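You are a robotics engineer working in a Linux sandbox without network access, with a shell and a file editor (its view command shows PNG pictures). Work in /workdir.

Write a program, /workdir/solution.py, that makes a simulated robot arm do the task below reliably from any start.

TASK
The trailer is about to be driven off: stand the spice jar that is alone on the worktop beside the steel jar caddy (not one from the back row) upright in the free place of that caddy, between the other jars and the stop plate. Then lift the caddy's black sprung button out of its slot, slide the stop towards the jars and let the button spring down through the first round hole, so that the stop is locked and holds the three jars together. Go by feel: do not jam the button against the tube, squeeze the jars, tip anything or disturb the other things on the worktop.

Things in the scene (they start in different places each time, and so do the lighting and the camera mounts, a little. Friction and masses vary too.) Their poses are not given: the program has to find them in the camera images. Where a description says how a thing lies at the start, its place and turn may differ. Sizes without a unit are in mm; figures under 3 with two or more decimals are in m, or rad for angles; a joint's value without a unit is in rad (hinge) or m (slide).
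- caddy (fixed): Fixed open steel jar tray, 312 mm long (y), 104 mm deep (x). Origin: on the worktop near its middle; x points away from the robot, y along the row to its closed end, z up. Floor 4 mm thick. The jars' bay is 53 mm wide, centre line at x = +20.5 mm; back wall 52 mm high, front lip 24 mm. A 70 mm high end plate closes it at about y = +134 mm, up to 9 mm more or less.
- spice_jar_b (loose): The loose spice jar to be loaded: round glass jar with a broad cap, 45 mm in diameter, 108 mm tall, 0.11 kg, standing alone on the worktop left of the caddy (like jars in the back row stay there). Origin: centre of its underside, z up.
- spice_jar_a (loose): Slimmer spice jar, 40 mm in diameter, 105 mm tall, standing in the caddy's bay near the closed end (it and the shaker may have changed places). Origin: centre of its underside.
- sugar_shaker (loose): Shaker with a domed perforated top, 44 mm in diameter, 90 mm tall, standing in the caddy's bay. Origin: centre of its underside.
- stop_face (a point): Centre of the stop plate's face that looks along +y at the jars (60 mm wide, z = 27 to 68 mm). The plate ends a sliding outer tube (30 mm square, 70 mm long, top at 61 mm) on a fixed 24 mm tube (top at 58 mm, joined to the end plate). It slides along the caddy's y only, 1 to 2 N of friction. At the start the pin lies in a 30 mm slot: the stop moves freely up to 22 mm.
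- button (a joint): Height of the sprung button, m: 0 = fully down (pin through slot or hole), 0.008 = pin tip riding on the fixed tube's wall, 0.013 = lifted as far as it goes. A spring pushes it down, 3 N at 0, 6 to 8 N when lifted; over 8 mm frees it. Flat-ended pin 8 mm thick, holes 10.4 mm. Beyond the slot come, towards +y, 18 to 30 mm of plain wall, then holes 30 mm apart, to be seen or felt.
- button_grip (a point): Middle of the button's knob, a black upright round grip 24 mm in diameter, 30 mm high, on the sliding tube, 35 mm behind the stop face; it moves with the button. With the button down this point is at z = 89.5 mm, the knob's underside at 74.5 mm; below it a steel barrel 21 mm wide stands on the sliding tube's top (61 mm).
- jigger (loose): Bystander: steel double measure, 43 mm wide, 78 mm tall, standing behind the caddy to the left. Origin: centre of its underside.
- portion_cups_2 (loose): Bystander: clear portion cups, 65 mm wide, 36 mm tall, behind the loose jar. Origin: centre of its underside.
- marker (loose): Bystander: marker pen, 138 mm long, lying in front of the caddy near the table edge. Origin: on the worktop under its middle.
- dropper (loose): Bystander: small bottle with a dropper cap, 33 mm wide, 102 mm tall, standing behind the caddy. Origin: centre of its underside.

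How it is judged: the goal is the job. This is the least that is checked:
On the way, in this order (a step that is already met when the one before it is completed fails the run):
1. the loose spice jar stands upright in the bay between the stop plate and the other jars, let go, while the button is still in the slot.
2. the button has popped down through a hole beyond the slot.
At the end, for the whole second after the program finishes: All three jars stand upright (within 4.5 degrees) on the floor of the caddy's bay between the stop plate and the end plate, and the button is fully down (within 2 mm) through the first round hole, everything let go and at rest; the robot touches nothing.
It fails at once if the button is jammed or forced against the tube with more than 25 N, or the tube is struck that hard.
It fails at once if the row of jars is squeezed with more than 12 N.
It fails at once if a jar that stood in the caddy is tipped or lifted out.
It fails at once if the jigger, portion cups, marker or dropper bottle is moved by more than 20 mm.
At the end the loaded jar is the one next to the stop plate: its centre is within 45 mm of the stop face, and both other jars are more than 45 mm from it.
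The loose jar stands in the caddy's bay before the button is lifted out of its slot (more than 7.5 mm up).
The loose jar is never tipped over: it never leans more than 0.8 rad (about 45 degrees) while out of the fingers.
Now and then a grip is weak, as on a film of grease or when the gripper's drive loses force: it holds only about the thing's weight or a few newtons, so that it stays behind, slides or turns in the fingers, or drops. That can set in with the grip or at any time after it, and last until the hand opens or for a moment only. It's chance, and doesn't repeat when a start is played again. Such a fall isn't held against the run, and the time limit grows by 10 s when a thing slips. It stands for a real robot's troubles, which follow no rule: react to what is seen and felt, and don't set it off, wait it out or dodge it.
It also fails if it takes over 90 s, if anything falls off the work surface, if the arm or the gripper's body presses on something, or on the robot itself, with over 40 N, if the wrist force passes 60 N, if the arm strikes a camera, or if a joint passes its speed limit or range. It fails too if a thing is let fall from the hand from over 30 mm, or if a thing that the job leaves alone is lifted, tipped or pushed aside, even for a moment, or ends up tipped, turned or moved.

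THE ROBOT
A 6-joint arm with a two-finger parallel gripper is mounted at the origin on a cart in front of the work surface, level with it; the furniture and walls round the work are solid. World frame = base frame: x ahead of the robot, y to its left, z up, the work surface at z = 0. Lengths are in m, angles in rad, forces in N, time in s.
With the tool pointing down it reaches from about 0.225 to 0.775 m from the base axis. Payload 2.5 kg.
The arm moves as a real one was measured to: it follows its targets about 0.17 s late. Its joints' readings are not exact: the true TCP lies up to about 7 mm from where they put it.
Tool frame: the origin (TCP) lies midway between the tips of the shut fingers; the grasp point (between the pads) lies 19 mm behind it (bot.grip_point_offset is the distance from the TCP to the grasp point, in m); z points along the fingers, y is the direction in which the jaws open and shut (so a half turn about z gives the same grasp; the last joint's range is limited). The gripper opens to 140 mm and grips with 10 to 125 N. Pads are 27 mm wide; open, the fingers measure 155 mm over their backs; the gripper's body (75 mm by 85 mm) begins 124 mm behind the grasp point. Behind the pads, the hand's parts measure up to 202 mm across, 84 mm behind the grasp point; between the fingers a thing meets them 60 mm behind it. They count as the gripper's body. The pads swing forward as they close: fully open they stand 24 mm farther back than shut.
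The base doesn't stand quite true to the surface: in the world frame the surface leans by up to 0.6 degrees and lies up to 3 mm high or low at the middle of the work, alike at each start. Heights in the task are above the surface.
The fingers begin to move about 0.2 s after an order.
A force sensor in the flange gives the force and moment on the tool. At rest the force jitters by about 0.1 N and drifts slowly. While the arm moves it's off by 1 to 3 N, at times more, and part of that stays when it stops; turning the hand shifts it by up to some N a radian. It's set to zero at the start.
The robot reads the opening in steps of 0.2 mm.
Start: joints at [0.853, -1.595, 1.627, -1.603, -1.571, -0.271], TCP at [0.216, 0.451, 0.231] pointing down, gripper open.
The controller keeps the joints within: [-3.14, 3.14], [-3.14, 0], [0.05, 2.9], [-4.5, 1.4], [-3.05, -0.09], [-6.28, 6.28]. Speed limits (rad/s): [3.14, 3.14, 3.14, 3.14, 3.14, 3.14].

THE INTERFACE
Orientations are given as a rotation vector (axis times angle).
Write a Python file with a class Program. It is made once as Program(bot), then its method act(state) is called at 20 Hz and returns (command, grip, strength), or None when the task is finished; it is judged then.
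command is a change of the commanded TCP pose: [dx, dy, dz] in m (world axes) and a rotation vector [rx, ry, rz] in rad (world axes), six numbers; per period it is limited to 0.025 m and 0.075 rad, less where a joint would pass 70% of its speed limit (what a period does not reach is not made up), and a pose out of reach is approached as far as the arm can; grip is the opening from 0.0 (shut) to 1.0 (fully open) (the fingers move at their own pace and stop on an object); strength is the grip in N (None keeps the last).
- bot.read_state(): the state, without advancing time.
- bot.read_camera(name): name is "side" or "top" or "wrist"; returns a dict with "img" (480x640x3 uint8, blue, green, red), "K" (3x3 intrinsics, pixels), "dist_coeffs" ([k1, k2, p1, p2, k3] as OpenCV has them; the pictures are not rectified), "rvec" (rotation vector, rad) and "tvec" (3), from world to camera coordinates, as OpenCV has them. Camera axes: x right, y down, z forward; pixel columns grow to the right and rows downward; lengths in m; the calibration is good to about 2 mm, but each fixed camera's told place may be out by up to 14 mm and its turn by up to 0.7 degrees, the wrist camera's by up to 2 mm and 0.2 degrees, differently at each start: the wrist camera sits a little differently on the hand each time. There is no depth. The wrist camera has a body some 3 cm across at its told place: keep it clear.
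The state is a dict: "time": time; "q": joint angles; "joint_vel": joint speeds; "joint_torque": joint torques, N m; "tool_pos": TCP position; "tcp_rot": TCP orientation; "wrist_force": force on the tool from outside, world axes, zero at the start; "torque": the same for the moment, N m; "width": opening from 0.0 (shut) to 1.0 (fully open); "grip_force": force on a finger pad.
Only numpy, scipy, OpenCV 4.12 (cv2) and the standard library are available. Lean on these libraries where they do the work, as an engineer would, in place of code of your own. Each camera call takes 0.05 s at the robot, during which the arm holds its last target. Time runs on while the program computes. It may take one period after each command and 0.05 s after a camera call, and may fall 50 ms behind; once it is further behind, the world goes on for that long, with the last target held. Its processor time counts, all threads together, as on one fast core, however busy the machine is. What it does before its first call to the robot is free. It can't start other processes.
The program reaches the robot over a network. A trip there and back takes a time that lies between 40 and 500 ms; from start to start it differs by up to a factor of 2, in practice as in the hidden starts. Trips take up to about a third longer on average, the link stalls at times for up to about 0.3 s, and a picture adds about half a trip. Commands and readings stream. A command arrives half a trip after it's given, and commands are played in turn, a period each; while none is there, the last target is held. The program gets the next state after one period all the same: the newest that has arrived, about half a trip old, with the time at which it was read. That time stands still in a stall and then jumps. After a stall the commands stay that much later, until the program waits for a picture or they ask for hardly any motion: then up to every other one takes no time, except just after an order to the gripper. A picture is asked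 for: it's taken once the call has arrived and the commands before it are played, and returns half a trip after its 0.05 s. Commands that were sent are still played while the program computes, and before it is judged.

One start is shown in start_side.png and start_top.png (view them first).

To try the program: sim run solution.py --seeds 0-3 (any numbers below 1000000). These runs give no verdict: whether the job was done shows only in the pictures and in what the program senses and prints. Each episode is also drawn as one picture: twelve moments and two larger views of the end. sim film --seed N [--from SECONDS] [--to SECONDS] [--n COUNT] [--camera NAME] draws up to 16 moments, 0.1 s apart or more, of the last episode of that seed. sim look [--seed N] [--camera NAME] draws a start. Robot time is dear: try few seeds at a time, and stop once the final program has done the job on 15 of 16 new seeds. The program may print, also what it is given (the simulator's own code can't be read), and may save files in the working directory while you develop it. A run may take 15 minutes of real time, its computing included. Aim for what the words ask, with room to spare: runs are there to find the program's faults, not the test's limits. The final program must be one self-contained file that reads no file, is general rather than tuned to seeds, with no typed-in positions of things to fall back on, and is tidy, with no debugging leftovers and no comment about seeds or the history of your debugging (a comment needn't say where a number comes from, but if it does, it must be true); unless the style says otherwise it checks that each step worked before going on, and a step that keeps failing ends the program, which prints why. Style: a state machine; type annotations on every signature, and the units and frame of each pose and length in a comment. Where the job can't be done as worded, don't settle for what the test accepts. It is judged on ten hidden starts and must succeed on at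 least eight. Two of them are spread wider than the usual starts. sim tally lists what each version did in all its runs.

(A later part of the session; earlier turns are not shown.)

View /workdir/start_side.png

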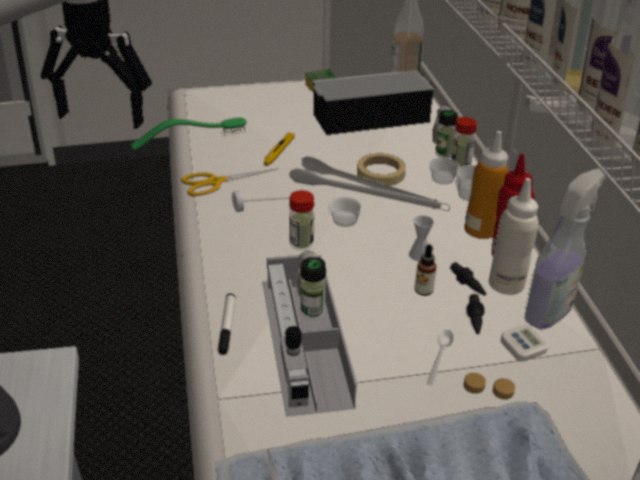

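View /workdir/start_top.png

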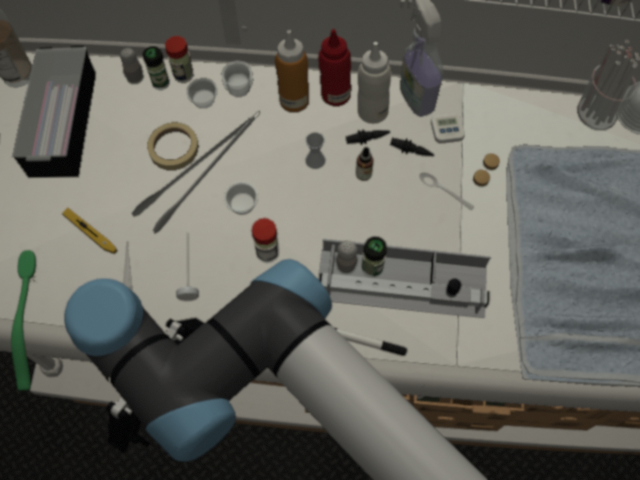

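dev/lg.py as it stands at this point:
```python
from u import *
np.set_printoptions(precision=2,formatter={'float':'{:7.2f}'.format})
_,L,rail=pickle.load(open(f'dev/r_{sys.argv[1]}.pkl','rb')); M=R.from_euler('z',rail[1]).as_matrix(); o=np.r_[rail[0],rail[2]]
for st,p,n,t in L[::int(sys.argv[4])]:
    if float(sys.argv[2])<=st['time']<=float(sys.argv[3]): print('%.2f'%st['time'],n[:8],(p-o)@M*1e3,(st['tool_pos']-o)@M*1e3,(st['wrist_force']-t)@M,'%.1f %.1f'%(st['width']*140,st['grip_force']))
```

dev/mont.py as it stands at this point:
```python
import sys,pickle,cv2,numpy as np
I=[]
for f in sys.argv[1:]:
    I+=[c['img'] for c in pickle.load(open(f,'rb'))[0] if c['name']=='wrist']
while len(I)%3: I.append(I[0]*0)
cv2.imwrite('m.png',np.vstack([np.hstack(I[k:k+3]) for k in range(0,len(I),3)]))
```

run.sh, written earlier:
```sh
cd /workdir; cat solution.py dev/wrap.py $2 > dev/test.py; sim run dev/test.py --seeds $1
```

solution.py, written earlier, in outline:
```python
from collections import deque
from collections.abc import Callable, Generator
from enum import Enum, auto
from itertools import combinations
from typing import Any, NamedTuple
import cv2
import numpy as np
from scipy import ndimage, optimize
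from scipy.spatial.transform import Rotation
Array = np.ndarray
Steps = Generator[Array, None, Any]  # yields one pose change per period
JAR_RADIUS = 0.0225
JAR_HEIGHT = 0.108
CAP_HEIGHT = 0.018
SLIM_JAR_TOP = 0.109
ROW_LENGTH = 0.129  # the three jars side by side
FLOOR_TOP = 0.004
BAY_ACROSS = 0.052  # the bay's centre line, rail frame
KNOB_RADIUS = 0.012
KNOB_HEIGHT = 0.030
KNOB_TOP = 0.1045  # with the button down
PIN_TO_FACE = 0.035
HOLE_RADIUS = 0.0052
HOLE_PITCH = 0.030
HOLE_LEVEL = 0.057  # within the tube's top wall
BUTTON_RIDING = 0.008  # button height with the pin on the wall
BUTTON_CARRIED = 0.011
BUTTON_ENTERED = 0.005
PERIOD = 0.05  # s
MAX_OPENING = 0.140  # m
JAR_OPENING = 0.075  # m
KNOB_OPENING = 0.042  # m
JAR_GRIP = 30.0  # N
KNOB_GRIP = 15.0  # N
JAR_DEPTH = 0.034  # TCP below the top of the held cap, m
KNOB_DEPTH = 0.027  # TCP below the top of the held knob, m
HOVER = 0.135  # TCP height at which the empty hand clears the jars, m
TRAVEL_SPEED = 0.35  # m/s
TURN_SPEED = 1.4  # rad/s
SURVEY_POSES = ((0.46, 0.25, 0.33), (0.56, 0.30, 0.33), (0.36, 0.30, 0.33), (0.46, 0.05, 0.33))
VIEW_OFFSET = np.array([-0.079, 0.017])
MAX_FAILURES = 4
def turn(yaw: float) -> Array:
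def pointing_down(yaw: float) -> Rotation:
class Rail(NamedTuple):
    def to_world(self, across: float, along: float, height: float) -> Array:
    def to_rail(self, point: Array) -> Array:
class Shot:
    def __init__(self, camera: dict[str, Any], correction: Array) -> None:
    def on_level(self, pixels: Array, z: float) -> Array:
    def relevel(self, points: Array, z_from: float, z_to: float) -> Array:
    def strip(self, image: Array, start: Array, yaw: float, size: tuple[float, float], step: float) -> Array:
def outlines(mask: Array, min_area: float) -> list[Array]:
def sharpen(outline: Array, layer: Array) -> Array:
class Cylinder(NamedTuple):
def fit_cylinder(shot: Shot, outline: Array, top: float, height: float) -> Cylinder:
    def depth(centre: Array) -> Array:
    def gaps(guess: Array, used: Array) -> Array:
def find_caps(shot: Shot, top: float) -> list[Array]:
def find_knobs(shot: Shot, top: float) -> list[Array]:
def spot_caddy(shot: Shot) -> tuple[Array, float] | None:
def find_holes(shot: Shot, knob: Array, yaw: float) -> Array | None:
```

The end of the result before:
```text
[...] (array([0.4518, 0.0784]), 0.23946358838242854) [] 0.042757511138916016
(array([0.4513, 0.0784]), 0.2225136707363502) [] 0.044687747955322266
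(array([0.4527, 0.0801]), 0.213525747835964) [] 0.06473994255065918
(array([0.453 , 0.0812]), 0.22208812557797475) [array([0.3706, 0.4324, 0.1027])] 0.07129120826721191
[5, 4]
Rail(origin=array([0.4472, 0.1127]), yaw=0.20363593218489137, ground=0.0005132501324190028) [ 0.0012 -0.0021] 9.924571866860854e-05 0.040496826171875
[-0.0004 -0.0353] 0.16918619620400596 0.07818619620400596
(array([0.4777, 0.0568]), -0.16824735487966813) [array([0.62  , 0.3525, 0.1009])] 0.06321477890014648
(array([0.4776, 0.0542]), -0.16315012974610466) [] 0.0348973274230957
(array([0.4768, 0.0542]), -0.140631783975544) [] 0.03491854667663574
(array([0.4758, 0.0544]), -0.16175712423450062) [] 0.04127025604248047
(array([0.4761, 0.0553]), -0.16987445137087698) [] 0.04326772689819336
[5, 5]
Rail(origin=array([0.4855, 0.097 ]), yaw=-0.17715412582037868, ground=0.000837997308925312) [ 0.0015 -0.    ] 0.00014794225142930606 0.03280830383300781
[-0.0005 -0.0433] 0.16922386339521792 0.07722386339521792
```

```bash
cd /workdir; bash dev/run.sh 2
```

```text
seed 2: ran (42.59 s)
  peaks (forces smoothed over 0.04 s; joint_speed as a share of its limit): {'wrist_N': 20.43, 'joint_speed': 0.43}
  printed:
      [5.9] caddy Rail(origin=array([0.485, 0.097]), yaw=-0.17761531185472748, ground=0.001036703264252963) cam [1.319 0.067] misfit 0.0972 n [5, 5] knobs [ -0.474 -43.457  -1.871 -41.36 ] pin,free,end [-43.457  77.543 169.043] coarse yaw -0.156
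      [8.2] caps [array([-0.006,  0.111, -6.119])]
      [8.2] jar [0.614 0.353 0.102] 0.0813 0.2749 0.1008
      [12.3] caps [array([-0.642, -0.53 ,  5.3  ])]
      [14.9] caps [array([-0.612, -0.369,  5.804])]
      [19.6] landed True -4.2501
      [22.0] caps [array([ 0.521,  0.861, -9.29 ])]
      [22.0] jar [0.545 0.134 0.104] 0.0524 0.047 0.1027
      [23.6] button h 0.2371 pin -43.479
      [40.9] button h 0.7587 pin -0.4275
    The jar is loaded and the stop is locked in the first hole.
    SURVEY 0.0 | MEASURE_CADDY 1.6 | LOCATE_JAR 5.9 | PICK_JAR 8.2 | CARRY_JAR 12.3 | PLACE_JAR 14.9 | LOCATE_JAR 20.2 | CHECK_BUTTON 22.0 | LIFT_BUTTON 23.6 | SLIDE_STOP 29.9 | SEAT_BUTTON 35.8 | RELEASE_BUTTON 38.6 | CHECK_BUTTON 39.7 | DONE 40.9   log 6558
seed 2 drawn, picture: /workdir/pics/film_4_2.png
1 run
```

```bash
cd /workdir; python3 dev/lg.py 6558 9.5 12.5 3; python3 dev/lg.py 6558 16 20.5 2; python3 dev/lg.py 6558 25 40 2; python3 dev/mont.py dev/r_6558.pkl
```

View /workdir/pics/film_4_2.png

View /workdir/m.png

```text
9.53 PICK_JAR [  81.32  274.95  131.89] [  81.13  274.17  134.92] [   0.05   -0.77    0.26] 75.1 0.0
9.62 PICK_JAR [  81.32  274.95  117.96] [  81.26  274.67  134.95] [  -0.16   -0.57   -0.05] 75.1 0.0
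9.83 PICK_JAR [  81.32  274.95  103.36] [  81.38  274.96  133.96] [   0.10   -0.54    0.12] 75.1 0.0
9.98 PICK_JAR [  81.32  274.95   88.75] [  81.47  275.02  128.30] [  -0.17   -0.42    0.92] 75.1 0.0
10.13 PICK_JAR [  81.32  274.95   74.15] [  81.42  275.02  115.74] [   0.21   -0.74    0.35] 75.1 0.0
10.28 PICK_JAR [  81.32  274.95   66.84] [  81.41  275.00  101.46] [   0.16   -0.24    0.32] 75.1 0.0
10.43 PICK_JAR [  81.32  274.95   66.84] [  81.41  274.98   86.91] [  -0.01   -0.44    0.59] 75.1 0.0
10.58 PICK_JAR [  81.32  274.95   66.84] [  81.28  274.93   73.54] [   0.63   -0.62   -0.58] 75.1 0.0
10.72 PICK_JAR [  81.32  274.95   66.84] [  81.25  274.89   68.12] [   0.32    0.28   -0.20] 75.1 0.0
10.88 PICK_JAR [  81.32  274.95   66.84] [  81.31  274.93   67.02] [  -0.20   -0.71    0.01] 75.1 0.0
11.03 PICK_JAR [  81.32  274.95   66.84] [  81.33  274.95   66.90] [   0.43   -0.71    0.04] 75.1 0.0
11.18 PICK_JAR [  81.32  274.95   66.84] [  81.35  274.95   66.87] [   0.37   -0.52    0.09] 71.0 0.0
11.33 PICK_JAR [  81.32  274.95   66.84] [  81.45  275.03   67.09] [  -0.68   -0.59   -0.14] 43.6 29.8
11.48 PICK_JAR [  81.32  274.95   66.84] [  81.42  275.02   67.07] [   0.17   -0.45    1.58] 43.6 29.9
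11.63 PICK_JAR [  81.32  274.95   67.54] [  81.43  275.02   67.05] [  -0.17   -0.61    1.48] 43.6 29.9
11.78 PICK_JAR [  81.32  274.95   78.65] [  81.42  275.02   67.06] [   0.20   -0.53    1.59] 43.6 29.9
11.93 PICK_JAR [  81.32  274.95   81.84] [  81.27  274.94   67.20] [   0.31   -0.40   -1.31] 43.6 29.7
12.07 PICK_JAR [  81.32  274.95   81.84] [  81.16  274.85   72.46] [   0.16   -0.29   -1.82] 43.6 29.7
12.23 PICK_JAR [  81.32  274.95   81.84] [  81.39  274.99   79.91] [   0.64   -0.52   -0.69] 43.6 29.7
16.02 PLACE_JA [  52.54   46.51  113.53] [  52.71   46.55  170.96] [   0.62   -0.91    0.77] 43.6 29.7
16.14 PLACE_JA [  52.54   46.51   99.00] [  52.71   46.54  152.99] [  -0.29   -0.17    0.30] 43.6 29.7
16.24 PLACE_JA [  52.54   46.51   85.07] [  52.72   46.55  138.50] [   0.62   -0.38    0.17] 43.6 29.7
16.34 PLACE_JA [  52.54   46.51   77.80] [  52.70   46.54  123.92] [   0.54   -0.67    0.91] 43.6 29.7
16.43 PLACE_JA [  52.54   46.51   77.20] [  52.71   46.54  111.85] [   0.56    0.07    0.39] 43.6 29.7
16.54 PLACE_JA [  52.54   46.51   77.20] [  52.64   46.53   95.29] [   0.10   -0.87    0.04] 43.6 29.7
16.64 PLACE_JA [  52.54   46.51   77.20] [  52.40   46.47   84.51] [   0.37   -0.48   -0.91] 43.6 29.7
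16.74 PLACE_JA [  52.54   46.51   77.20] [  52.39   46.48   79.46] [   0.30   -0.56    0.05] 43.6 29.7
16.79 PLACE_JA [  52.54   46.51   77.20] [  52.38   46.48   78.39] [   0.31   -0.53   -0.28] 43.6 29.7
16.93 PLACE_JA [  52.54   46.51   77.20] [  52.44   46.50   77.33] [  -0.03   -0.57    0.23] 43.6 29.7
17.04 PLACE_JA [  52.54   46.51   77.20] [  52.46   46.50   77.16] [   0.28   -0.53    0.11] 43.6 29.7
17.14 PLACE_JA [  52.54   46.51   77.20] [  52.46   46.50   77.12] [   0.45   -0.15    0.12] 43.6 29.7
17.24 PLACE_JA [  52.54   46.51   77.07] [  52.47   46.50   77.12] [  -0.13   -0.08    0.02] 43.6 29.7
17.32 PLACE_JA [  52.54   46.51   76.57] [  52.46   46.52   77.11] [  -0.10   -0.01   -0.03] 43.6 29.7
17.44 PLACE_JA [  52.54   46.51   76.07] [  52.47   46.51   77.11] [  -0.09   -0.22   -0.15] 43.6 29.7
17.54 PLACE_JA [  52.54   46.51   75.57] [  52.46   46.50   77.06] [   0.09    0.02    0.08] 43.6 29.7
17.65 PLACE_JA [  52.54   46.51   75.07] [  52.47   46.51   76.79] [   0.32   -0.11    0.16] 43.6 29.7
17.73 PLACE_JA [  52.54   46.51   74.57] [  52.47   46.50   76.44] [  -0.01   -0.03    0.15] 43.6 29.7
17.84 PLACE_JA [  52.54   46.51   74.07] [  52.47   46.52   75.93] [  -0.07    0.27    0.26] 43.6 29.7
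17.93 PLACE_JA [  52.54   46.51   73.57] [  52.46   46.50   75.51] [  -0.23    0.01    0.11] 43.6 29.7
18.04 PLACE_JA [  52.54   46.51   73.07] [  52.47   46.50   74.93] [  -0.20   -0.32    0.13] 43.6 29.7
18.13 PLACE_JA [  52.54   46.51   72.57] [  52.47   46.50   74.47] [   0.05    0.33    0.17] 43.6 29.7
18.24 PLACE_JA [  52.54   46.51   72.07] [  52.47   46.50   73.94] [   0.38    0.71    0.51] 43.6 29.7
18.34 PLACE_JA [  52.54   46.51   71.57] [  52.48   46.50   73.44] [   0.42    0.46    0.09] 43.6 29.7
18.44 PLACE_JA [  52.54   46.51   71.07] [  52.46   46.50   72.92] [   0.15    0.32    0.66] 43.6 29.7
18.54 PLACE_JA [  52.54   46.51   70.57] [  52.46   46.50   72.42] [  -0.12    0.18    0.27] 43.6 29.7
18.64 PLACE_JA [  52.54   46.51   70.07] [  52.46   46.50   71.93] [   0.02    0.57    0.19] 43.6 29.7
18.74 PLACE_JA [  52.54   46.51   69.57] [  52.46   46.51   71.43] [   0.14    0.64    0.29] 43.6 29.7
18.84 PLACE_JA [  52.54   46.51   69.07] [  52.45   46.51   70.93] [   0.33    0.40    0.03] 43.6 29.7
18.94 PLACE_JA [  52.54   46.51   68.57] [  52.47   46.50   70.43] [   0.10    0.57    0.12] 43.6 29.7
18.97 PLACE_JA [  52.54   46.51   68.07] [  52.47   46.51   70.31] [   0.08    0.78    0.07] 43.6 29.7
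19.14 PLACE_JA [  52.54   46.51   67.57] [  52.47   46.51   69.43] [  -0.11    0.17    0.06] 43.6 29.7
19.24 PLACE_JA [  52.54   46.51   67.07] [  52.46   46.50   68.99] [  -0.06    0.11    0.41] 43.6 29.7
19.34 PLACE_JA [  52.54   46.51   66.57] [  52.45   46.50   68.72] [   0.26    0.20    0.15] 43.6 29.7
19.45 PLACE_JA [  52.54   46.51   66.07] [  52.46   46.51   68.30] [   0.33    0.44    0.16] 43.6 29.7
19.54 PLACE_JA [  52.54   46.51   65.57] [  52.56   46.53   68.00] [  -0.52    0.85    4.06] 43.6 29.9
19.63 PLACE_JA [  52.69   46.57   67.95] [  52.79   46.59   67.89] [  -1.21    0.28    8.73] 43.6 30.3
19.74 PLACE_JA [  52.69   46.57   67.95] [  53.08   46.65   67.80] [  -2.39    0.14   14.01] 43.6 30.7
19.84 PLACE_JA [  52.69   46.57   67.95] [  53.34   46.72   67.71] [  -2.89   -0.07   19.26] 43.6 31.1
19.93 PLACE_JA [  52.69   46.57   67.95] [  53.54   46.75   67.66] [  -3.00   -0.26   20.56] 43.6 31.3
20.03 PLACE_JA [  52.69   46.57   67.95] [  53.29   46.63   67.90] [   0.71    0.14    5.51] 43.6 30.2
20.14 PLACE_JA [  52.69   46.57   67.95] [  52.87   46.56   67.93] [   0.29    0.59    0.83] 47.7 0.0
20.24 LOCATE_J [  52.69   46.57   68.38] [  52.72   46.57   67.91] [  -0.24    0.10    0.72] 64.8 0.0
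20.34 LOCATE_J [  52.69   46.57   75.13] [  52.70   46.56   67.94] [  -0.08   -0.25    0.77] 65.0 0.0
20.44 LOCATE_J [  52.69   46.57   95.07] [  52.70   46.57   67.96] [  -0.16    0.15    0.99] 65.0 0.0
25.04 LIFT_BUT [   0.00  -43.48  118.23] [  -0.17  -43.45  134.99] [  -0.59    0.62    0.32] 42.1 0.0
25.06 LIFT_BUT [   0.00  -43.48  108.65] [  -0.14  -43.45  135.00] [  -0.55    0.20    0.24] 42.1 0.0
25.24 LIFT_BUT [   0.00  -43.48   99.06] [   0.10  -43.47  132.23] [  -0.15    0.38    0.28] 42.1 0.0
25.34 LIFT_BUT [   0.00  -43.48   89.48] [   0.01  -43.48  129.11] [  -0.52   -0.26    0.43] 42.1 0.0
25.43 LIFT_BUT [   0.00  -43.48   80.56] [   0.17  -43.47  124.48] [  -0.81    0.22    0.95] 42.1 0.0
25.54 LIFT_BUT [   0.00  -43.48   77.50] [   0.14  -43.48  115.72] [  -0.82    0.10    0.82] 42.1 0.0
25.64 LIFT_BUT [   0.00  -43.48   77.50] [   0.12  -43.47  106.62] [  -0.54    0.62    0.91] 42.1 0.0
25.74 LIFT_BUT [   0.00  -43.48   77.50] [   0.13  -43.47   97.19] [  -0.33    0.44    1.37] 42.1 0.0
25.83 LIFT_BUT [   0.00  -43.48   77.50] [   0.07  -43.47   88.66] [  -0.54    0.21    0.17] 42.1 0.0
25.93 LIFT_BUT [   0.00  -43.48   77.50] [  -0.07  -43.50   82.24] [   0.10    0.38    0.09] 42.1 0.0
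26.03 LIFT_BUT [   0.00  -43.48   77.50] [  -0.09  -43.49   78.84] [  -0.32    0.50    0.22] 42.1 0.0
26.13 LIFT_BUT [   0.00  -43.48   77.50] [  -0.05  -43.48   77.90] [  -0.47    0.45    0.42] 42.1 0.0
26.24 LIFT_BUT [   0.00  -43.48   77.50] [  -0.01  -43.48   77.62] [  -0.12    0.20    0.37] 42.1 0.0
26.33 LIFT_BUT [   0.00  -43.48   77.50] [  -0.01  -43.47   77.54] [  -0.72    0.28    0.64] 42.1 0.0
26.44 LIFT_BUT [   0.00  -43.48   77.50] [   0.00  -43.47   77.52] [  -0.45    0.16    0.51] 42.1 0.0
26.54 LIFT_BUT [   0.00  -43.48   77.50] [   0.01  -43.48   77.52] [  -0.13   -0.01   -0.31] 42.1 0.0
26.63 LIFT_BUT [   0.00  -43.48   77.50] [   0.00  -43.49   77.51] [   0.06   -0.06    0.11] 42.1 0.0
26.74 LIFT_BUT [   0.00  -43.48   77.50] [  -0.01  -43.47   77.50] [   0.28   -0.29    0.08] 42.1 0.0
26.84 LIFT_BUT [   0.00  -43.48   77.50] [   0.00  -43.48   77.51] [   0.27   -0.28   -0.15] 42.1 0.0
26.93 LIFT_BUT [   0.00  -43.48   77.50] [   0.00  -43.48   77.52] [   0.12   -0.01   -0.14] 28.0 0.0
27.04 LIFT_BUT [   0.00  -43.48   77.50] [  -0.18  -43.49   77.61] [  -4.20   -0.30    4.58] 22.9 18.7
27.14 LIFT_BUT [   0.00  -43.48   77.50] [  -0.18  -43.48   77.62] [  -4.07   -0.27    4.45] 22.9 18.7
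27.24 LIFT_BUT [   0.00  -43.48   77.50] [  -0.19  -43.48   77.61] [  -4.21   -0.35    4.45] 22.9 18.7
27.34 LIFT_BUT [   0.00  -43.48   78.60] [  -0.18  -43.47   77.62] [  -3.94   -0.42    4.48] 22.9 18.7
27.44 LIFT_BUT [   0.00  -43.48   80.07] [  -0.19  -43.47   77.61] [  -4.12   -0.48    4.49] 22.9 18.7
27.54 LIFT_BUT [   0.00  -43.48   81.53] [  -0.18  -43.46   77.63] [  -3.93   -0.31    4.15] 22.9 18.6
27.64 LIFT_BUT [   0.00  -43.48   83.00] [  -0.35  -43.47   77.83] [  -0.94    0.07   -3.77] 22.9 18.1
27.73 LIFT_BUT [   0.00  -43.48   84.47] [  -0.37  -43.47   78.65] [  -1.13    0.44   -4.12] 22.9 18.1
27.84 LIFT_BUT [   0.00  -43.48   85.93] [  -0.37  -43.48   80.05] [  -1.37    0.06   -4.94] 22.9 18.0
27.93 LIFT_BUT [   0.00  -43.48   87.40] [  -0.38  -43.49   81.34] [  -1.15    0.24   -5.46] 22.9 18.0
28.03 LIFT_BUT [   0.00  -43.48   88.50] [  -0.40  -43.50   82.76] [  -0.53    0.05   -5.93] 22.9 18.0
28.13 LIFT_BUT [   0.00  -43.48   88.50] [  -0.41  -43.50   84.20] [  -0.67   -0.09   -6.20] 22.9 17.9
28.24 LIFT_BUT [   0.00  -43.48   88.50] [  -0.44  -43.51   85.75] [  -0.67   -0.02   -6.53] 22.9 17.9
28.34 LIFT_BUT [   0.00  -43.48   88.50] [  -0.46  -43.51   87.04] [  -0.52   -0.33   -6.85] 22.9 17.9
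28.43 LIFT_BUT [   0.00  -43.48   88.50] [  -0.46  -43.52   87.66] [  -0.47   -0.13   -7.40] 22.9 17.8
28.54 LIFT_BUT [   0.00  -43.48   88.50] [  -0.44  -43.52   87.90] [   0.08   -0.05   -7.43] 22.9 17.8
28.64 LIFT_BUT [   0.00  -43.48   88.50] [  -0.43  -43.52   87.97] [   0.22   -0.30   -7.36] 22.9 17.8
28.74 LIFT_BUT [   0.00  -43.48   88.50] [  -0.43  -43.53   87.99] [   0.17   -0.07   -7.15] 22.9 17.8
28.84 LIFT_BUT [   0.00  -43.48   88.50] [  -0.44  -43.53   87.99] [   0.24   -0.37   -7.22] 22.9 17.8
28.94 LIFT_BUT [   0.00  -43.48   88.50] [  -0.44  -43.52   88.00] [  -0.24   -0.10   -7.52] 22.9 17.8
29.03 LIFT_BUT [   0.00  -43.48   88.50] [  -0.44  -43.53   88.00] [  -0.11   -0.24   -7.81] 22.9 17.8
29.13 LIFT_BUT [   0.00  -43.48   88.50] [  -0.45  -43.52   88.00] [  -0.12   -0.25   -7.19] 22.9 17.8
29.24 LIFT_BUT [   0.00  -43.48   88.50] [  -0.45  -43.51   87.99] [  -0.33   -0.22   -7.33] 22.9 17.8
29.33 LIFT_BUT [   0.00  -43.48   88.50] [  -0.43  -43.51   88.00] [  -0.07   -0.24   -7.31] 22.9 17.8
29.44 LIFT_BUT [   0.00  -43.48   88.50] [  -0.44  -43.53   88.00] [   0.05   -0.22   -7.02] 22.9 17.8
29.54 LIFT_BUT [   0.00  -43.48   88.50] [  -0.45  -43.53   87.99] [  -0.13    0.27   -7.49] 22.9 17.8
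29.64 LIFT_BUT [   0.00  -43.48   88.50] [  -0.44  -43.53   87.99] [  -0.01   -0.09   -7.34] 22.9 17.8
29.74 LIFT_BUT [   0.00  -43.48   88.50] [  -0.44  -43.52   88.00] [   0.06   -0.19   -7.53] 22.9 17.8
29.84 LIFT_BUT [   0.00  -43.48   88.50] [  -0.44  -43.53   88.00] [  -0.12   -0.04   -7.53] 22.9 17.8
29.94 SLIDE_ST [   0.00  -42.73   88.50] [  -0.44  -43.53   87.99] [  -0.11   -0.14   -7.38] 22.9 17.8
30.04 SLIDE_ST [   0.00  -41.73   88.50] [  -0.44  -43.52   87.99] [  -0.16   -0.15   -7.53] 22.9 17.8
30.14 SLIDE_ST [   0.00  -40.73   88.50] [  -0.45  -43.51   88.00] [  -0.00   -0.09   -7.54] 22.9 17.8
30.24 SLIDE_ST [   0.00  -39.73   88.50] [  -0.46  -43.32   87.98] [   0.14   -1.31   -7.32] 22.9 17.8
30.34 SLIDE_ST [   0.00  -38.73   88.50] [  -0.46  -42.64   87.98] [  -0.19   -1.18   -6.99] 22.9 17.9
30.44 SLIDE_ST [   0.00  -37.73   88.50] [  -0.46  -41.75   87.98] [  -0.27   -1.38   -7.33] 22.9 17.9
30.52 SLIDE_ST [   0.00  -36.73   88.50] [  -0.45  -40.94   87.99] [  -0.76   -1.17   -7.72] 22.9 17.9
30.63 SLIDE_ST [   0.00  -35.73   88.50] [  -0.47  -39.86   87.98] [  -0.92   -1.34   -7.43] 22.9 17.9
30.63 SLIDE_ST [   0.00  -34.73   88.50] [  -0.47  -39.86   87.98] [  -0.92   -1.34   -7.43] 22.9 17.9
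30.63 SLIDE_ST [   0.00  -33.73   88.50] [  -0.47  -39.86   87.98] [  -0.92   -1.34   -7.43] 22.9 17.9
30.94 SLIDE_ST [   0.00  -32.73   88.50] [  -0.44  -37.20   87.99] [  -0.13   -1.27   -7.09] 22.9 17.9
31.04 SLIDE_ST [   0.00  -31.73   88.50] [  -0.46  -36.96   87.98] [  -0.55   -1.38   -7.37] 22.9 17.9
31.14 SLIDE_ST [   0.00  -30.74   88.50] [  -0.45  -36.46   87.99] [  -0.31   -1.25   -7.36] 22.9 17.8
31.23 SLIDE_ST [   0.00  -29.74   88.50] [  -0.45  -35.71   87.99] [  -0.23   -1.25   -7.42] 22.9 17.8
31.34 SLIDE_ST [   0.00  -28.74   88.50] [  -0.44  -34.68   87.99] [  -0.12   -1.47   -7.18] 22.9 17.8
31.44 SLIDE_ST [   0.00  -27.74   88.50] [  -0.46  -33.71   87.98] [   0.05   -1.11   -7.22] 22.9 17.8
31.54 SLIDE_ST [   0.00  -26.74   88.50] [  -0.45  -32.72   87.99] [  -0.38   -1.33   -7.48] 22.9 17.8
31.64 SLIDE_ST [   0.00  -25.74   88.50] [  -0.45  -31.72   87.98] [  -0.24   -1.15   -7.30] 22.9 17.9
31.73 SLIDE_ST [   0.00  -24.74   88.50] [  -0.45  -30.80   87.97] [  -0.45   -1.24   -7.00] 22.9 17.9
31.84 SLIDE_ST [   0.00  -23.74   88.50] [  -0.45  -29.71   87.99] [  -0.39   -1.21   -7.57] 22.9 17.9
31.94 SLIDE_ST [   0.00  -22.74   88.50] [  -0.45  -28.72   87.98] [  -0.52   -1.11   -7.17] 22.9 17.9
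32.04 SLIDE_ST [   0.00  -21.74   88.50] [  -0.44  -27.73   87.98] [  -0.55   -1.19   -7.09] 22.9 17.9
32.12 SLIDE_ST [   0.00  -20.74   88.50] [  -0.44  -26.90   87.98] [  -0.37   -1.55   -7.42] 22.9 17.9
32.24 SLIDE_ST [   0.00  -19.74   88.50] [  -0.45  -25.73   87.97] [  -0.39   -1.38   -7.23] 22.9 17.9
32.34 SLIDE_ST [   0.00  -18.74   88.50] [  -0.45  -24.72   87.98] [  -0.02   -1.29   -7.00] 22.9 17.9
32.44 SLIDE_ST [   0.00  -17.74   88.50] [  -0.45  -23.73   87.98] [  -0.54   -1.04   -7.27] 22.9 17.9
32.48 SLIDE_ST [   0.00  -16.74   88.50] [  -0.45  -23.39   87.98] [  -0.55   -1.22   -6.91] 22.9 17.9
32.64 SLIDE_ST [   0.00  -15.74   88.50] [  -0.43  -21.73   87.99] [  -0.60   -1.13   -7.36] 22.9 17.9
32.74 SLIDE_ST [   0.00  -14.74   88.50] [  -0.45  -20.74   87.98] [  -0.69   -1.24   -7.13] 22.9 17.9
32.84 SLIDE_ST [   0.00  -13.74   88.50] [  -0.44  -19.73   87.99] [  -0.71   -0.71   -7.15] 22.9 17.9
32.92 SLIDE_ST [   0.00  -12.74   88.50] [  -0.45  -18.91   87.97] [  -0.16   -1.42   -7.00] 22.9 17.9
33.04 SLIDE_ST [   0.00  -11.74   88.50] [  -0.44  -17.73   87.98] [  -0.39   -0.98   -6.94] 22.9 17.9
33.13 SLIDE_ST [   0.00  -10.74   88.50] [  -0.45  -16.83   87.97] [  -0.50   -1.47   -7.30] 22.9 17.9
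33.24 SLIDE_ST [   0.00   -9.75   88.50] [  -0.44  -15.75   87.99] [  -0.39   -1.38   -7.17] 22.9 17.9
33.34 SLIDE_ST [   0.00   -8.75   88.50] [  -0.44  -14.75   87.99] [  -0.51   -1.24   -7.19] 22.9 17.9
33.44 SLIDE_ST [   0.00   -7.75   88.50] [  -0.45  -13.74   87.98] [  -0.07   -1.35   -7.24] 22.9 17.9
33.54 SLIDE_ST [   0.00   -6.75   88.50] [  -0.45  -12.74   87.97] [  -0.73   -1.03   -7.39] 22.9 17.9
33.64 SLIDE_ST [   0.00   -5.75   88.50] [  -0.44  -11.74   87.98] [  -0.30   -0.84   -7.06] 22.9 17.9
33.72 SLIDE_ST [   0.00   -4.75   88.50] [  -0.45  -10.99   87.98] [  -0.58   -1.35   -6.95] 22.9 17.9
33.84 SLIDE_ST [   0.00   -3.75   88.50] [  -0.45   -9.75   87.98] [  -0.57   -1.45   -7.28] 22.9 17.9
33.94 SLIDE_ST [   0.00   -2.75   88.50] [  -0.45   -8.77   87.96] [   0.02   -1.91   -7.52] 22.9 17.9
34.05 SLIDE_ST [   0.00   -1.75   88.50] [  -0.44   -7.69   87.97] [  -0.14   -1.40   -7.17] 22.9 17.9
34.13 SLIDE_ST [   0.00   -0.75   88.50] [  -0.44   -6.85   87.99] [  -0.09   -1.61   -7.03] 22.9 17.9
34.23 SLIDE_ST [   0.00    0.00   88.50] [  -0.45   -5.86   87.97] [  -0.04   -1.60   -7.38] 22.9 17.9
34.34 SLIDE_ST [   0.00    0.00   88.50] [  -0.45   -4.80   87.97] [  -0.37   -1.57   -7.09] 22.9 17.9
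34.44 SLIDE_ST [   0.00    0.00   88.50] [  -0.44   -3.80   87.98] [  -0.44   -1.44   -7.16] 22.9 17.9
34.47 SLIDE_ST [   0.00    0.00   88.50] [  -0.45   -3.55   87.97] [  -0.02   -1.47   -7.22] 22.9 17.9
34.64 SLIDE_ST [   0.00    0.00   88.50] [  -0.44   -1.80   87.97] [  -0.64   -1.70   -7.27] 22.9 17.9
34.73 SLIDE_ST [   0.00    0.00   88.50] [  -0.43   -0.97   87.97] [  -0.44   -1.32   -7.39] 22.9 17.9
34.84 SLIDE_ST [   0.00    0.00   88.50] [  -0.45   -0.45   87.97] [  -0.47   -1.64   -7.06] 22.9 17.9
34.94 SLIDE_ST [   0.00    0.00   88.50] [  -0.44   -0.30   87.96] [  -0.60   -1.61   -7.41] 22.9 17.9
35.04 SLIDE_ST [   0.00    0.00   88.50] [  -0.44   -0.25   87.98] [  -0.30   -1.55   -7.25] 22.9 17.9
35.14 SLIDE_ST [   0.00    0.00   88.50] [  -0.45   -0.24   87.97] [  -0.50   -1.71   -7.16] 22.9 17.9
35.24 SLIDE_ST [   0.00    0.00   88.50] [  -0.44   -0.25   87.96] [  -0.56   -1.73   -7.22] 22.9 17.9
35.33 SLIDE_ST [   0.00    0.00   88.50] [  -0.44   -0.25   87.97] [  -0.07   -1.63   -7.36] 22.9 17.9
35.44 SLIDE_ST [   0.00    0.00   88.50] [  -0.45   -0.24   87.97] [  -0.47   -1.83   -7.07] 22.9 17.9
35.54 SLIDE_ST [   0.00    0.00   88.50] [  -0.44   -0.24   87.98] [  -0.55   -1.66   -7.34] 22.9 17.9
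35.64 SLIDE_ST [   0.00    0.00   88.50] [  -0.44   -0.24   87.97] [  -0.43   -1.75   -7.22] 22.9 17.9
35.73 SLIDE_ST [   0.00    0.00   88.50] [  -0.45   -0.24   87.97] [  -0.59   -2.00   -7.30] 22.9 17.9
35.84 SEAT_BUT [   0.00    0.00   88.38] [  -0.44   -0.24   87.97] [  -0.48   -1.68   -7.42] 22.9 17.9
35.94 SEAT_BUT [   0.00    0.00   87.90] [  -0.45   -0.24   87.97] [  -0.68   -1.53   -7.36] 22.9 17.9
36.04 SEAT_BUT [   0.00    0.00   87.42] [  -0.45   -0.25   87.96] [  -0.46   -1.56   -7.18] 22.9 17.9
36.14 SEAT_BUT [   0.00    0.00   86.94] [  -0.44   -0.25   87.92] [  -0.62   -1.65   -7.08] 22.9 17.9
36.24 SEAT_BUT [   0.00    0.00   86.46] [  -0.45   -0.23   87.65] [  -0.46   -1.67   -7.13] 22.9 17.9
36.35 SEAT_BUT [   0.00    0.00   85.98] [  -0.44   -0.25   87.22] [  -0.66   -1.59   -6.72] 22.9 17.9
36.43 SEAT_BUT [   0.00    0.00   85.50] [  -0.44   -0.24   86.85] [  -0.56   -1.82   -6.69] 22.9 17.9
36.54 SEAT_BUT [   0.00    0.00   85.02] [  -0.42   -0.23   86.35] [  -0.81   -1.73   -6.12] 22.9 17.9
36.62 SEAT_BUT [   0.00    0.00   84.54] [  -0.42   -0.24   85.95] [  -0.69   -1.78   -6.25] 22.9 17.9
36.74 SEAT_BUT [   0.00    0.00   84.06] [  -0.42   -0.23   85.40] [  -0.67   -1.55   -5.70] 22.9 17.9
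36.82 SEAT_BUT [   0.00    0.00   83.58] [  -0.41   -0.22   85.06] [  -0.50   -1.29   -5.94] 22.9 17.9
36.93 SEAT_BUT [   0.00    0.00   83.10] [  -0.39   -0.22   84.52] [  -0.65   -1.21   -5.66] 22.9 17.9
37.04 SEAT_BUT [   0.00    0.00   82.62] [  -0.40   -0.22   84.01] [  -0.59   -1.20   -5.39] 22.9 18.0
37.14 SEAT_BUT [   0.00    0.00   82.50] [  -0.38   -0.23   83.54] [  -0.57   -0.87   -5.47] 22.9 18.0
37.23 SEAT_BUT [   0.00    0.00   82.50] [  -0.40   -0.21   83.10] [  -0.75   -0.99   -5.29] 22.9 18.0
37.33 SEAT_BUT [   0.00    0.00   82.50] [  -0.39   -0.21   82.63] [  -0.54   -0.87   -5.13] 22.9 18.0
37.44 SEAT_BUT [   0.00    0.00   82.50] [  -0.38   -0.21   82.28] [  -0.85   -1.08   -4.96] 22.9 18.0
37.54 SEAT_BUT [   0.00    0.00   82.50] [  -0.37   -0.21   82.16] [  -0.94   -0.91   -4.82] 22.9 18.0
37.59 SEAT_BUT [   0.00    0.00   82.50] [  -0.38   -0.21   82.13] [  -0.67   -1.12   -4.80] 22.9 18.0
37.59 SEAT_BUT [   0.00    0.00   82.50] [  -0.38   -0.21   82.13] [  -0.67   -1.12   -4.80] 22.9 18.0
37.84 SEAT_BUT [   0.00    0.00   82.50] [  -0.38   -0.20   82.10] [  -0.69   -1.22   -4.96] 22.9 18.0
37.94 SEAT_BUT [   0.00    0.00   82.50] [  -0.37   -0.20   82.11] [  -0.89   -1.04   -4.74] 22.9 18.0
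38.04 SEAT_BUT [   0.00    0.00   82.50] [  -0.38   -0.20   82.10] [  -0.83   -1.02   -4.60] 22.9 18.0
38.14 SEAT_BUT [   0.00    0.00   82.50] [  -0.37   -0.21   82.10] [  -0.79   -0.92   -4.75] 22.9 18.0
38.24 SEAT_BUT [   0.00    0.00   82.50] [  -0.37   -0.20   82.12] [  -0.79   -1.04   -4.80] 22.9 18.0
38.34 SEAT_BUT [   0.00    0.00   82.50] [  -0.37   -0.21   82.10] [  -0.60   -0.95   -4.54] 22.9 18.0
38.44 SEAT_BUT [   0.00    0.00   82.50] [  -0.38   -0.20   82.09] [  -0.46   -1.27   -4.60] 22.9 18.0
38.53 SEAT_BUT [   0.00    0.00   82.50] [  -0.38   -0.21   82.10] [  -0.71   -1.21   -4.68] 22.9 18.0
38.64 RELEASE_ [   0.00    0.00   82.50] [  -0.37   -0.20   82.11] [  -0.89   -0.94   -4.75] 22.9 18.0
38.74 RELEASE_ [   0.00    0.00   82.50] [  -0.38   -0.21   82.10] [  -0.66   -0.94   -4.57] 22.9 18.0
38.84 RELEASE_ [   0.00    0.00   82.50] [  -0.37   -0.21   82.10] [  -0.83   -0.90   -4.84] 22.9 18.0
38.94 RELEASE_ [   0.00    0.00   82.50] [  -0.38   -0.20   82.11] [  -0.61   -1.05   -4.40] 22.9 18.0
39.05 RELEASE_ [   0.00    0.00   82.50] [  -0.34   -0.16   82.14] [   0.44    0.10    0.01] 27.0 0.0
39.12 RELEASE_ [   0.00    0.00   82.84] [  -0.02   -0.02   82.45] [   0.03    0.49   -0.16] 41.6 0.0
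39.23 RELEASE_ [   0.00    0.00   88.12] [  -0.01    0.00   82.51] [   0.20    0.32    0.20] 42.1 0.0
39.33 RELEASE_ [   0.00    0.00  103.73] [   0.01   -0.01   82.51] [   0.15    0.16   -0.30] 42.1 0.0
39.44 RELEASE_ [   0.00    0.00  122.82] [  -0.06   -0.00   82.63] [   0.20    0.16   -0.54] 42.1 0.0
39.54 RELEASE_ [   0.00    0.00  133.11] [  -0.17   -0.01   84.66] [  -0.26    0.37   -1.18] 42.1 0.0
39.64 RELEASE_ [   0.00    0.00  135.00] [  -0.23   -0.04   92.78] [   0.35   -0.02   -1.54] 42.1 0.0
39.74 CHECK_BU [  -2.27    0.49  135.00] [   0.10    0.00  107.63] [  -0.23    0.41   -0.32] 42.1 0.0
39.84 CHECK_BU [ -14.67    3.16  135.00] [   0.41    0.04  122.21] [  -0.28    0.04    0.29] 42.1 0.0
39.94 CHECK_BU [ -39.50    8.50  135.00] [   0.36    0.04  130.57] [  -0.55    0.47    0.60] 42.1 0.0
```

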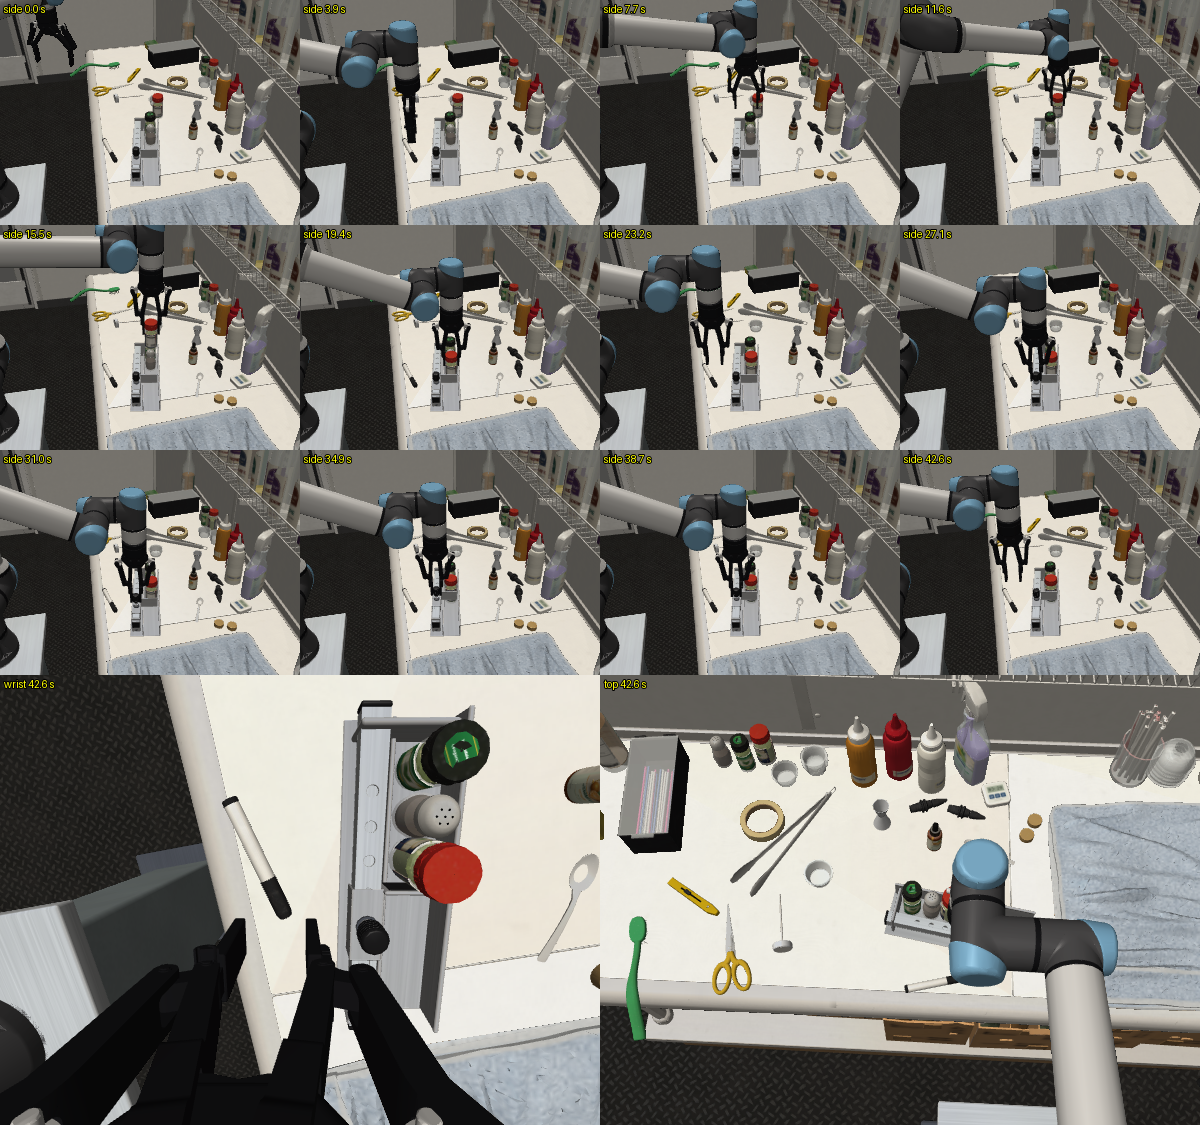

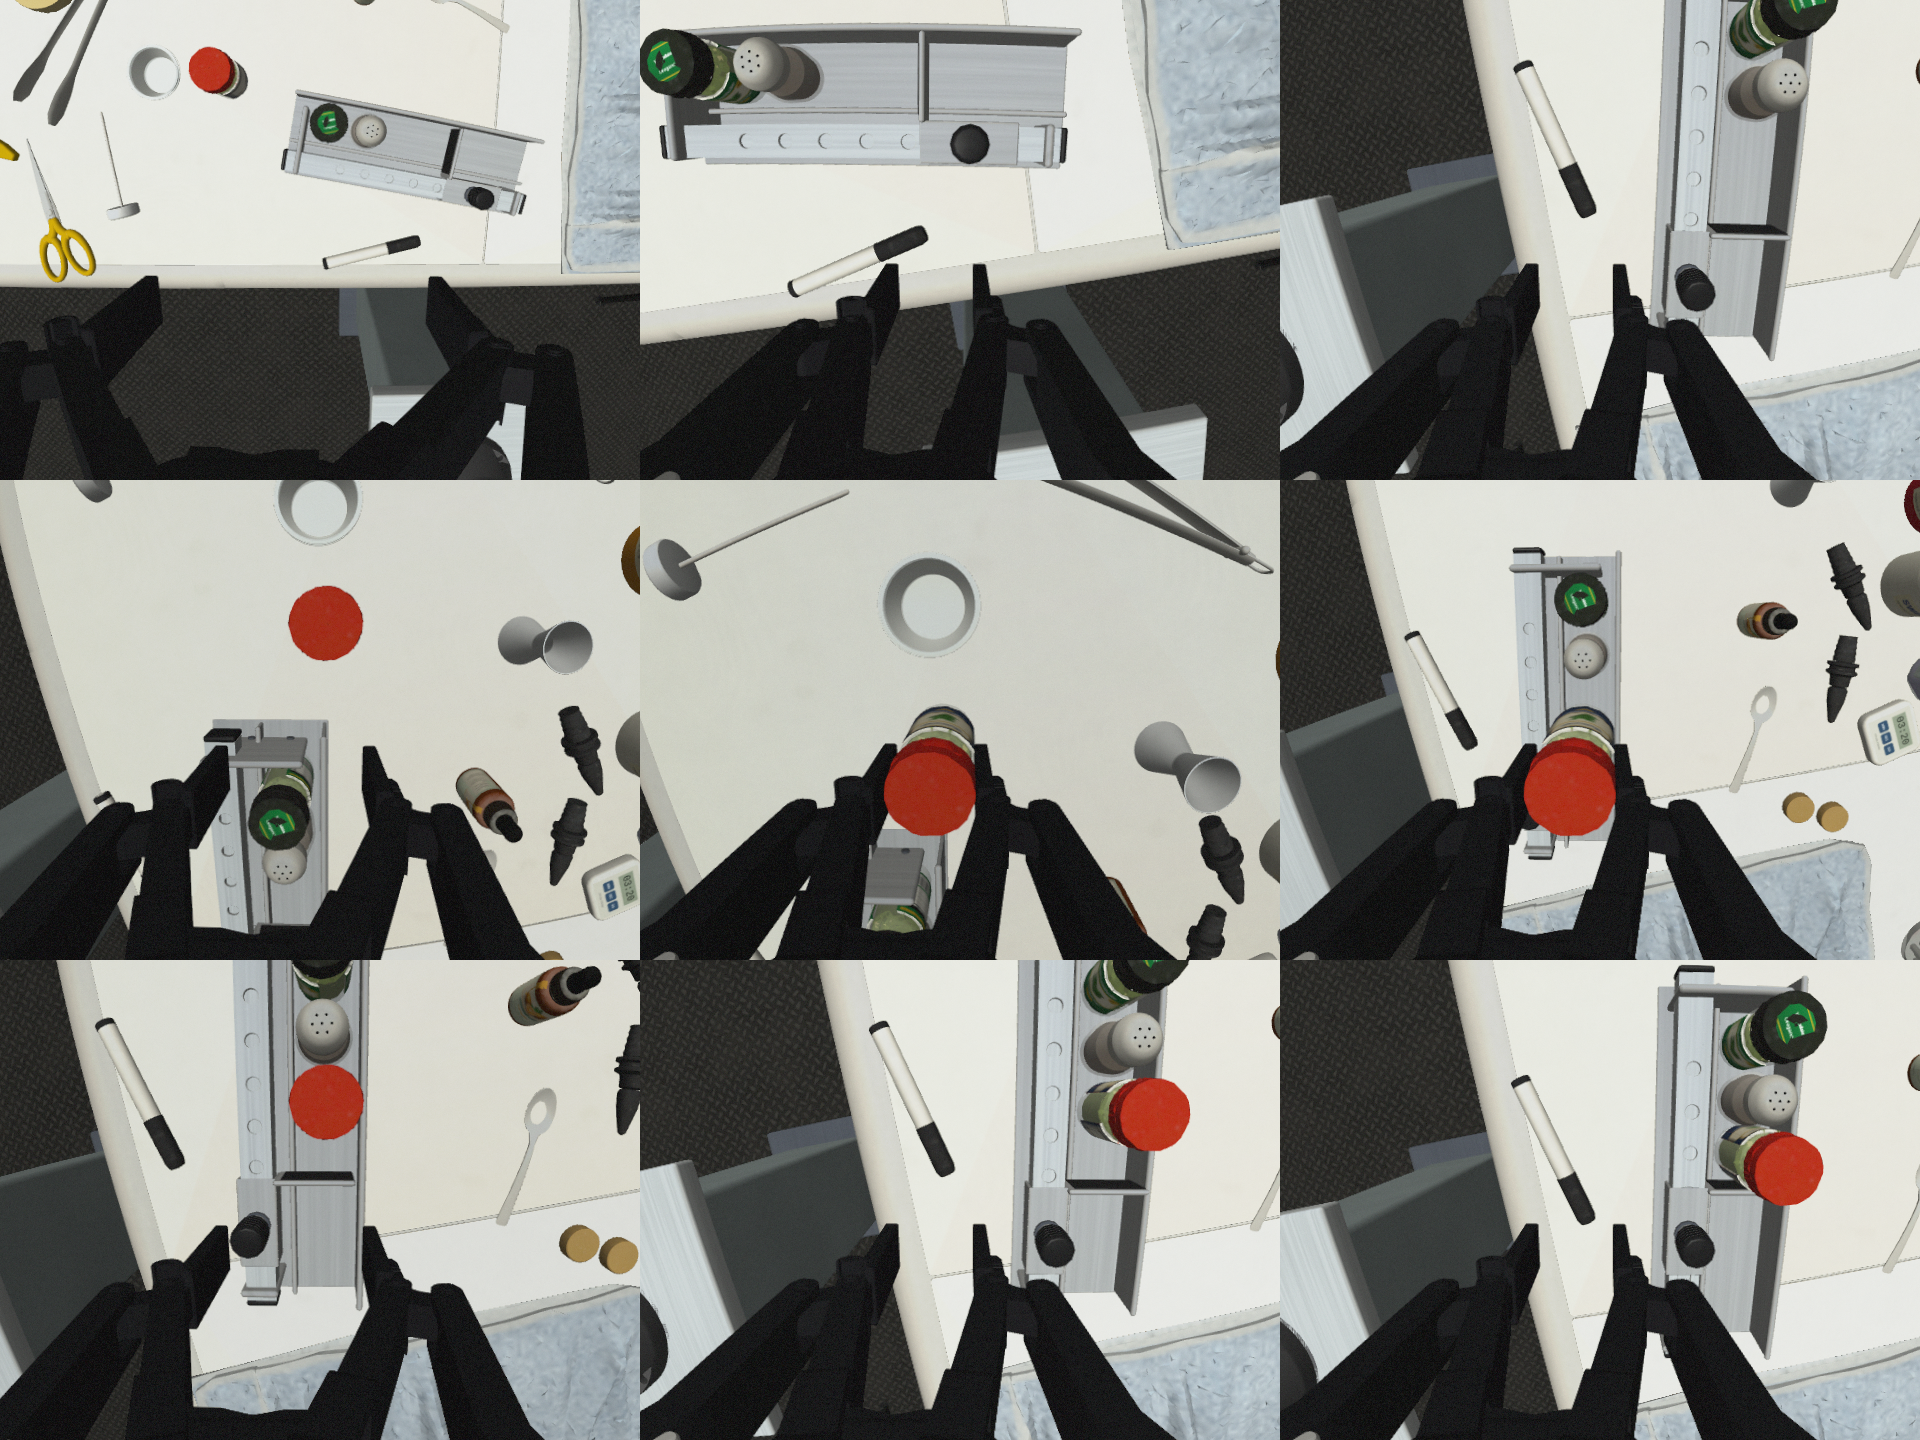

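```bash
cd /workdir; cat > dev/t4.py <<'E'
import sys; sys.path.insert(0,'.')
import solution as S
from solution import *
import pickle
np.set_printoptions(precision=2,suppress=True,linewidth=200)
P=pickle.load(open('dev/r_6558.pkl','rb'))[0]
for i,z in [(3,.1110),(4,.126),(6,.113),(7,.113)]:
  s=Shot(P[i],np.zeros(3)); b,g,r=cv2.split(s.colour); red=(r-np.maximum(b,g))/(r+20); o=outlines((red>.3)&(g-b<.25*r),300)[0]
  for lay in (red,r-np.maximum(b,g)):
    print(i,[np.array(fit_cylinder(s,sharpen(o,lay),z,h)[1:])*1e3 for h in (.010,.012,.014,.016,.018,.02)])
E
python3 dev/t4.py
```

```text
3 [array([21.7 ,  0.21]), array([21.7 ,  0.21]), array([21.7 ,  0.21]), array([21.7 ,  0.21]), array([21.7 ,  0.21]), array([21.7 ,  0.21])]
3 [array([21.7,  0.2]), array([21.7,  0.2]), array([21.7,  0.2]), array([21.7,  0.2]), array([21.7,  0.2]), array([21.7,  0.2])]
4 [array([22.01,  0.28]), array([22.01,  0.28]), array([22.02,  0.29]), array([22.03,  0.3 ]), array([22.03,  0.3 ]), array([22.04,  0.31])]
4 [array([21.84,  0.26]), array([21.85,  0.27]), array([21.86,  0.27]), array([21.87,  0.27]), array([21.87,  0.27]), array([21.88,  0.27])]
6 [array([21.69,  0.21]), array([21.69,  0.21]), array([21.69,  0.21]), array([21.69,  0.21]), array([21.69,  0.21]), array([21.69,  0.21])]
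6 [array([21.63,  0.19]), array([21.63,  0.19]), array([21.63,  0.19]), array([21.63,  0.19]), array([21.63,  0.19]), array([21.63,  0.19])]
7 [array([21.89,  0.39]), array([21.91,  0.4 ]), array([21.91,  0.4 ]), array([21.94,  0.42]), array([21.97,  0.43]), array([21.97,  0.43])]
7 [array([21.8 ,  0.31]), array([21.8 ,  0.33]), array([21.8 ,  0.33]), array([21.81,  0.33]), array([21.82,  0.34]), array([21.83,  0.34])]
```

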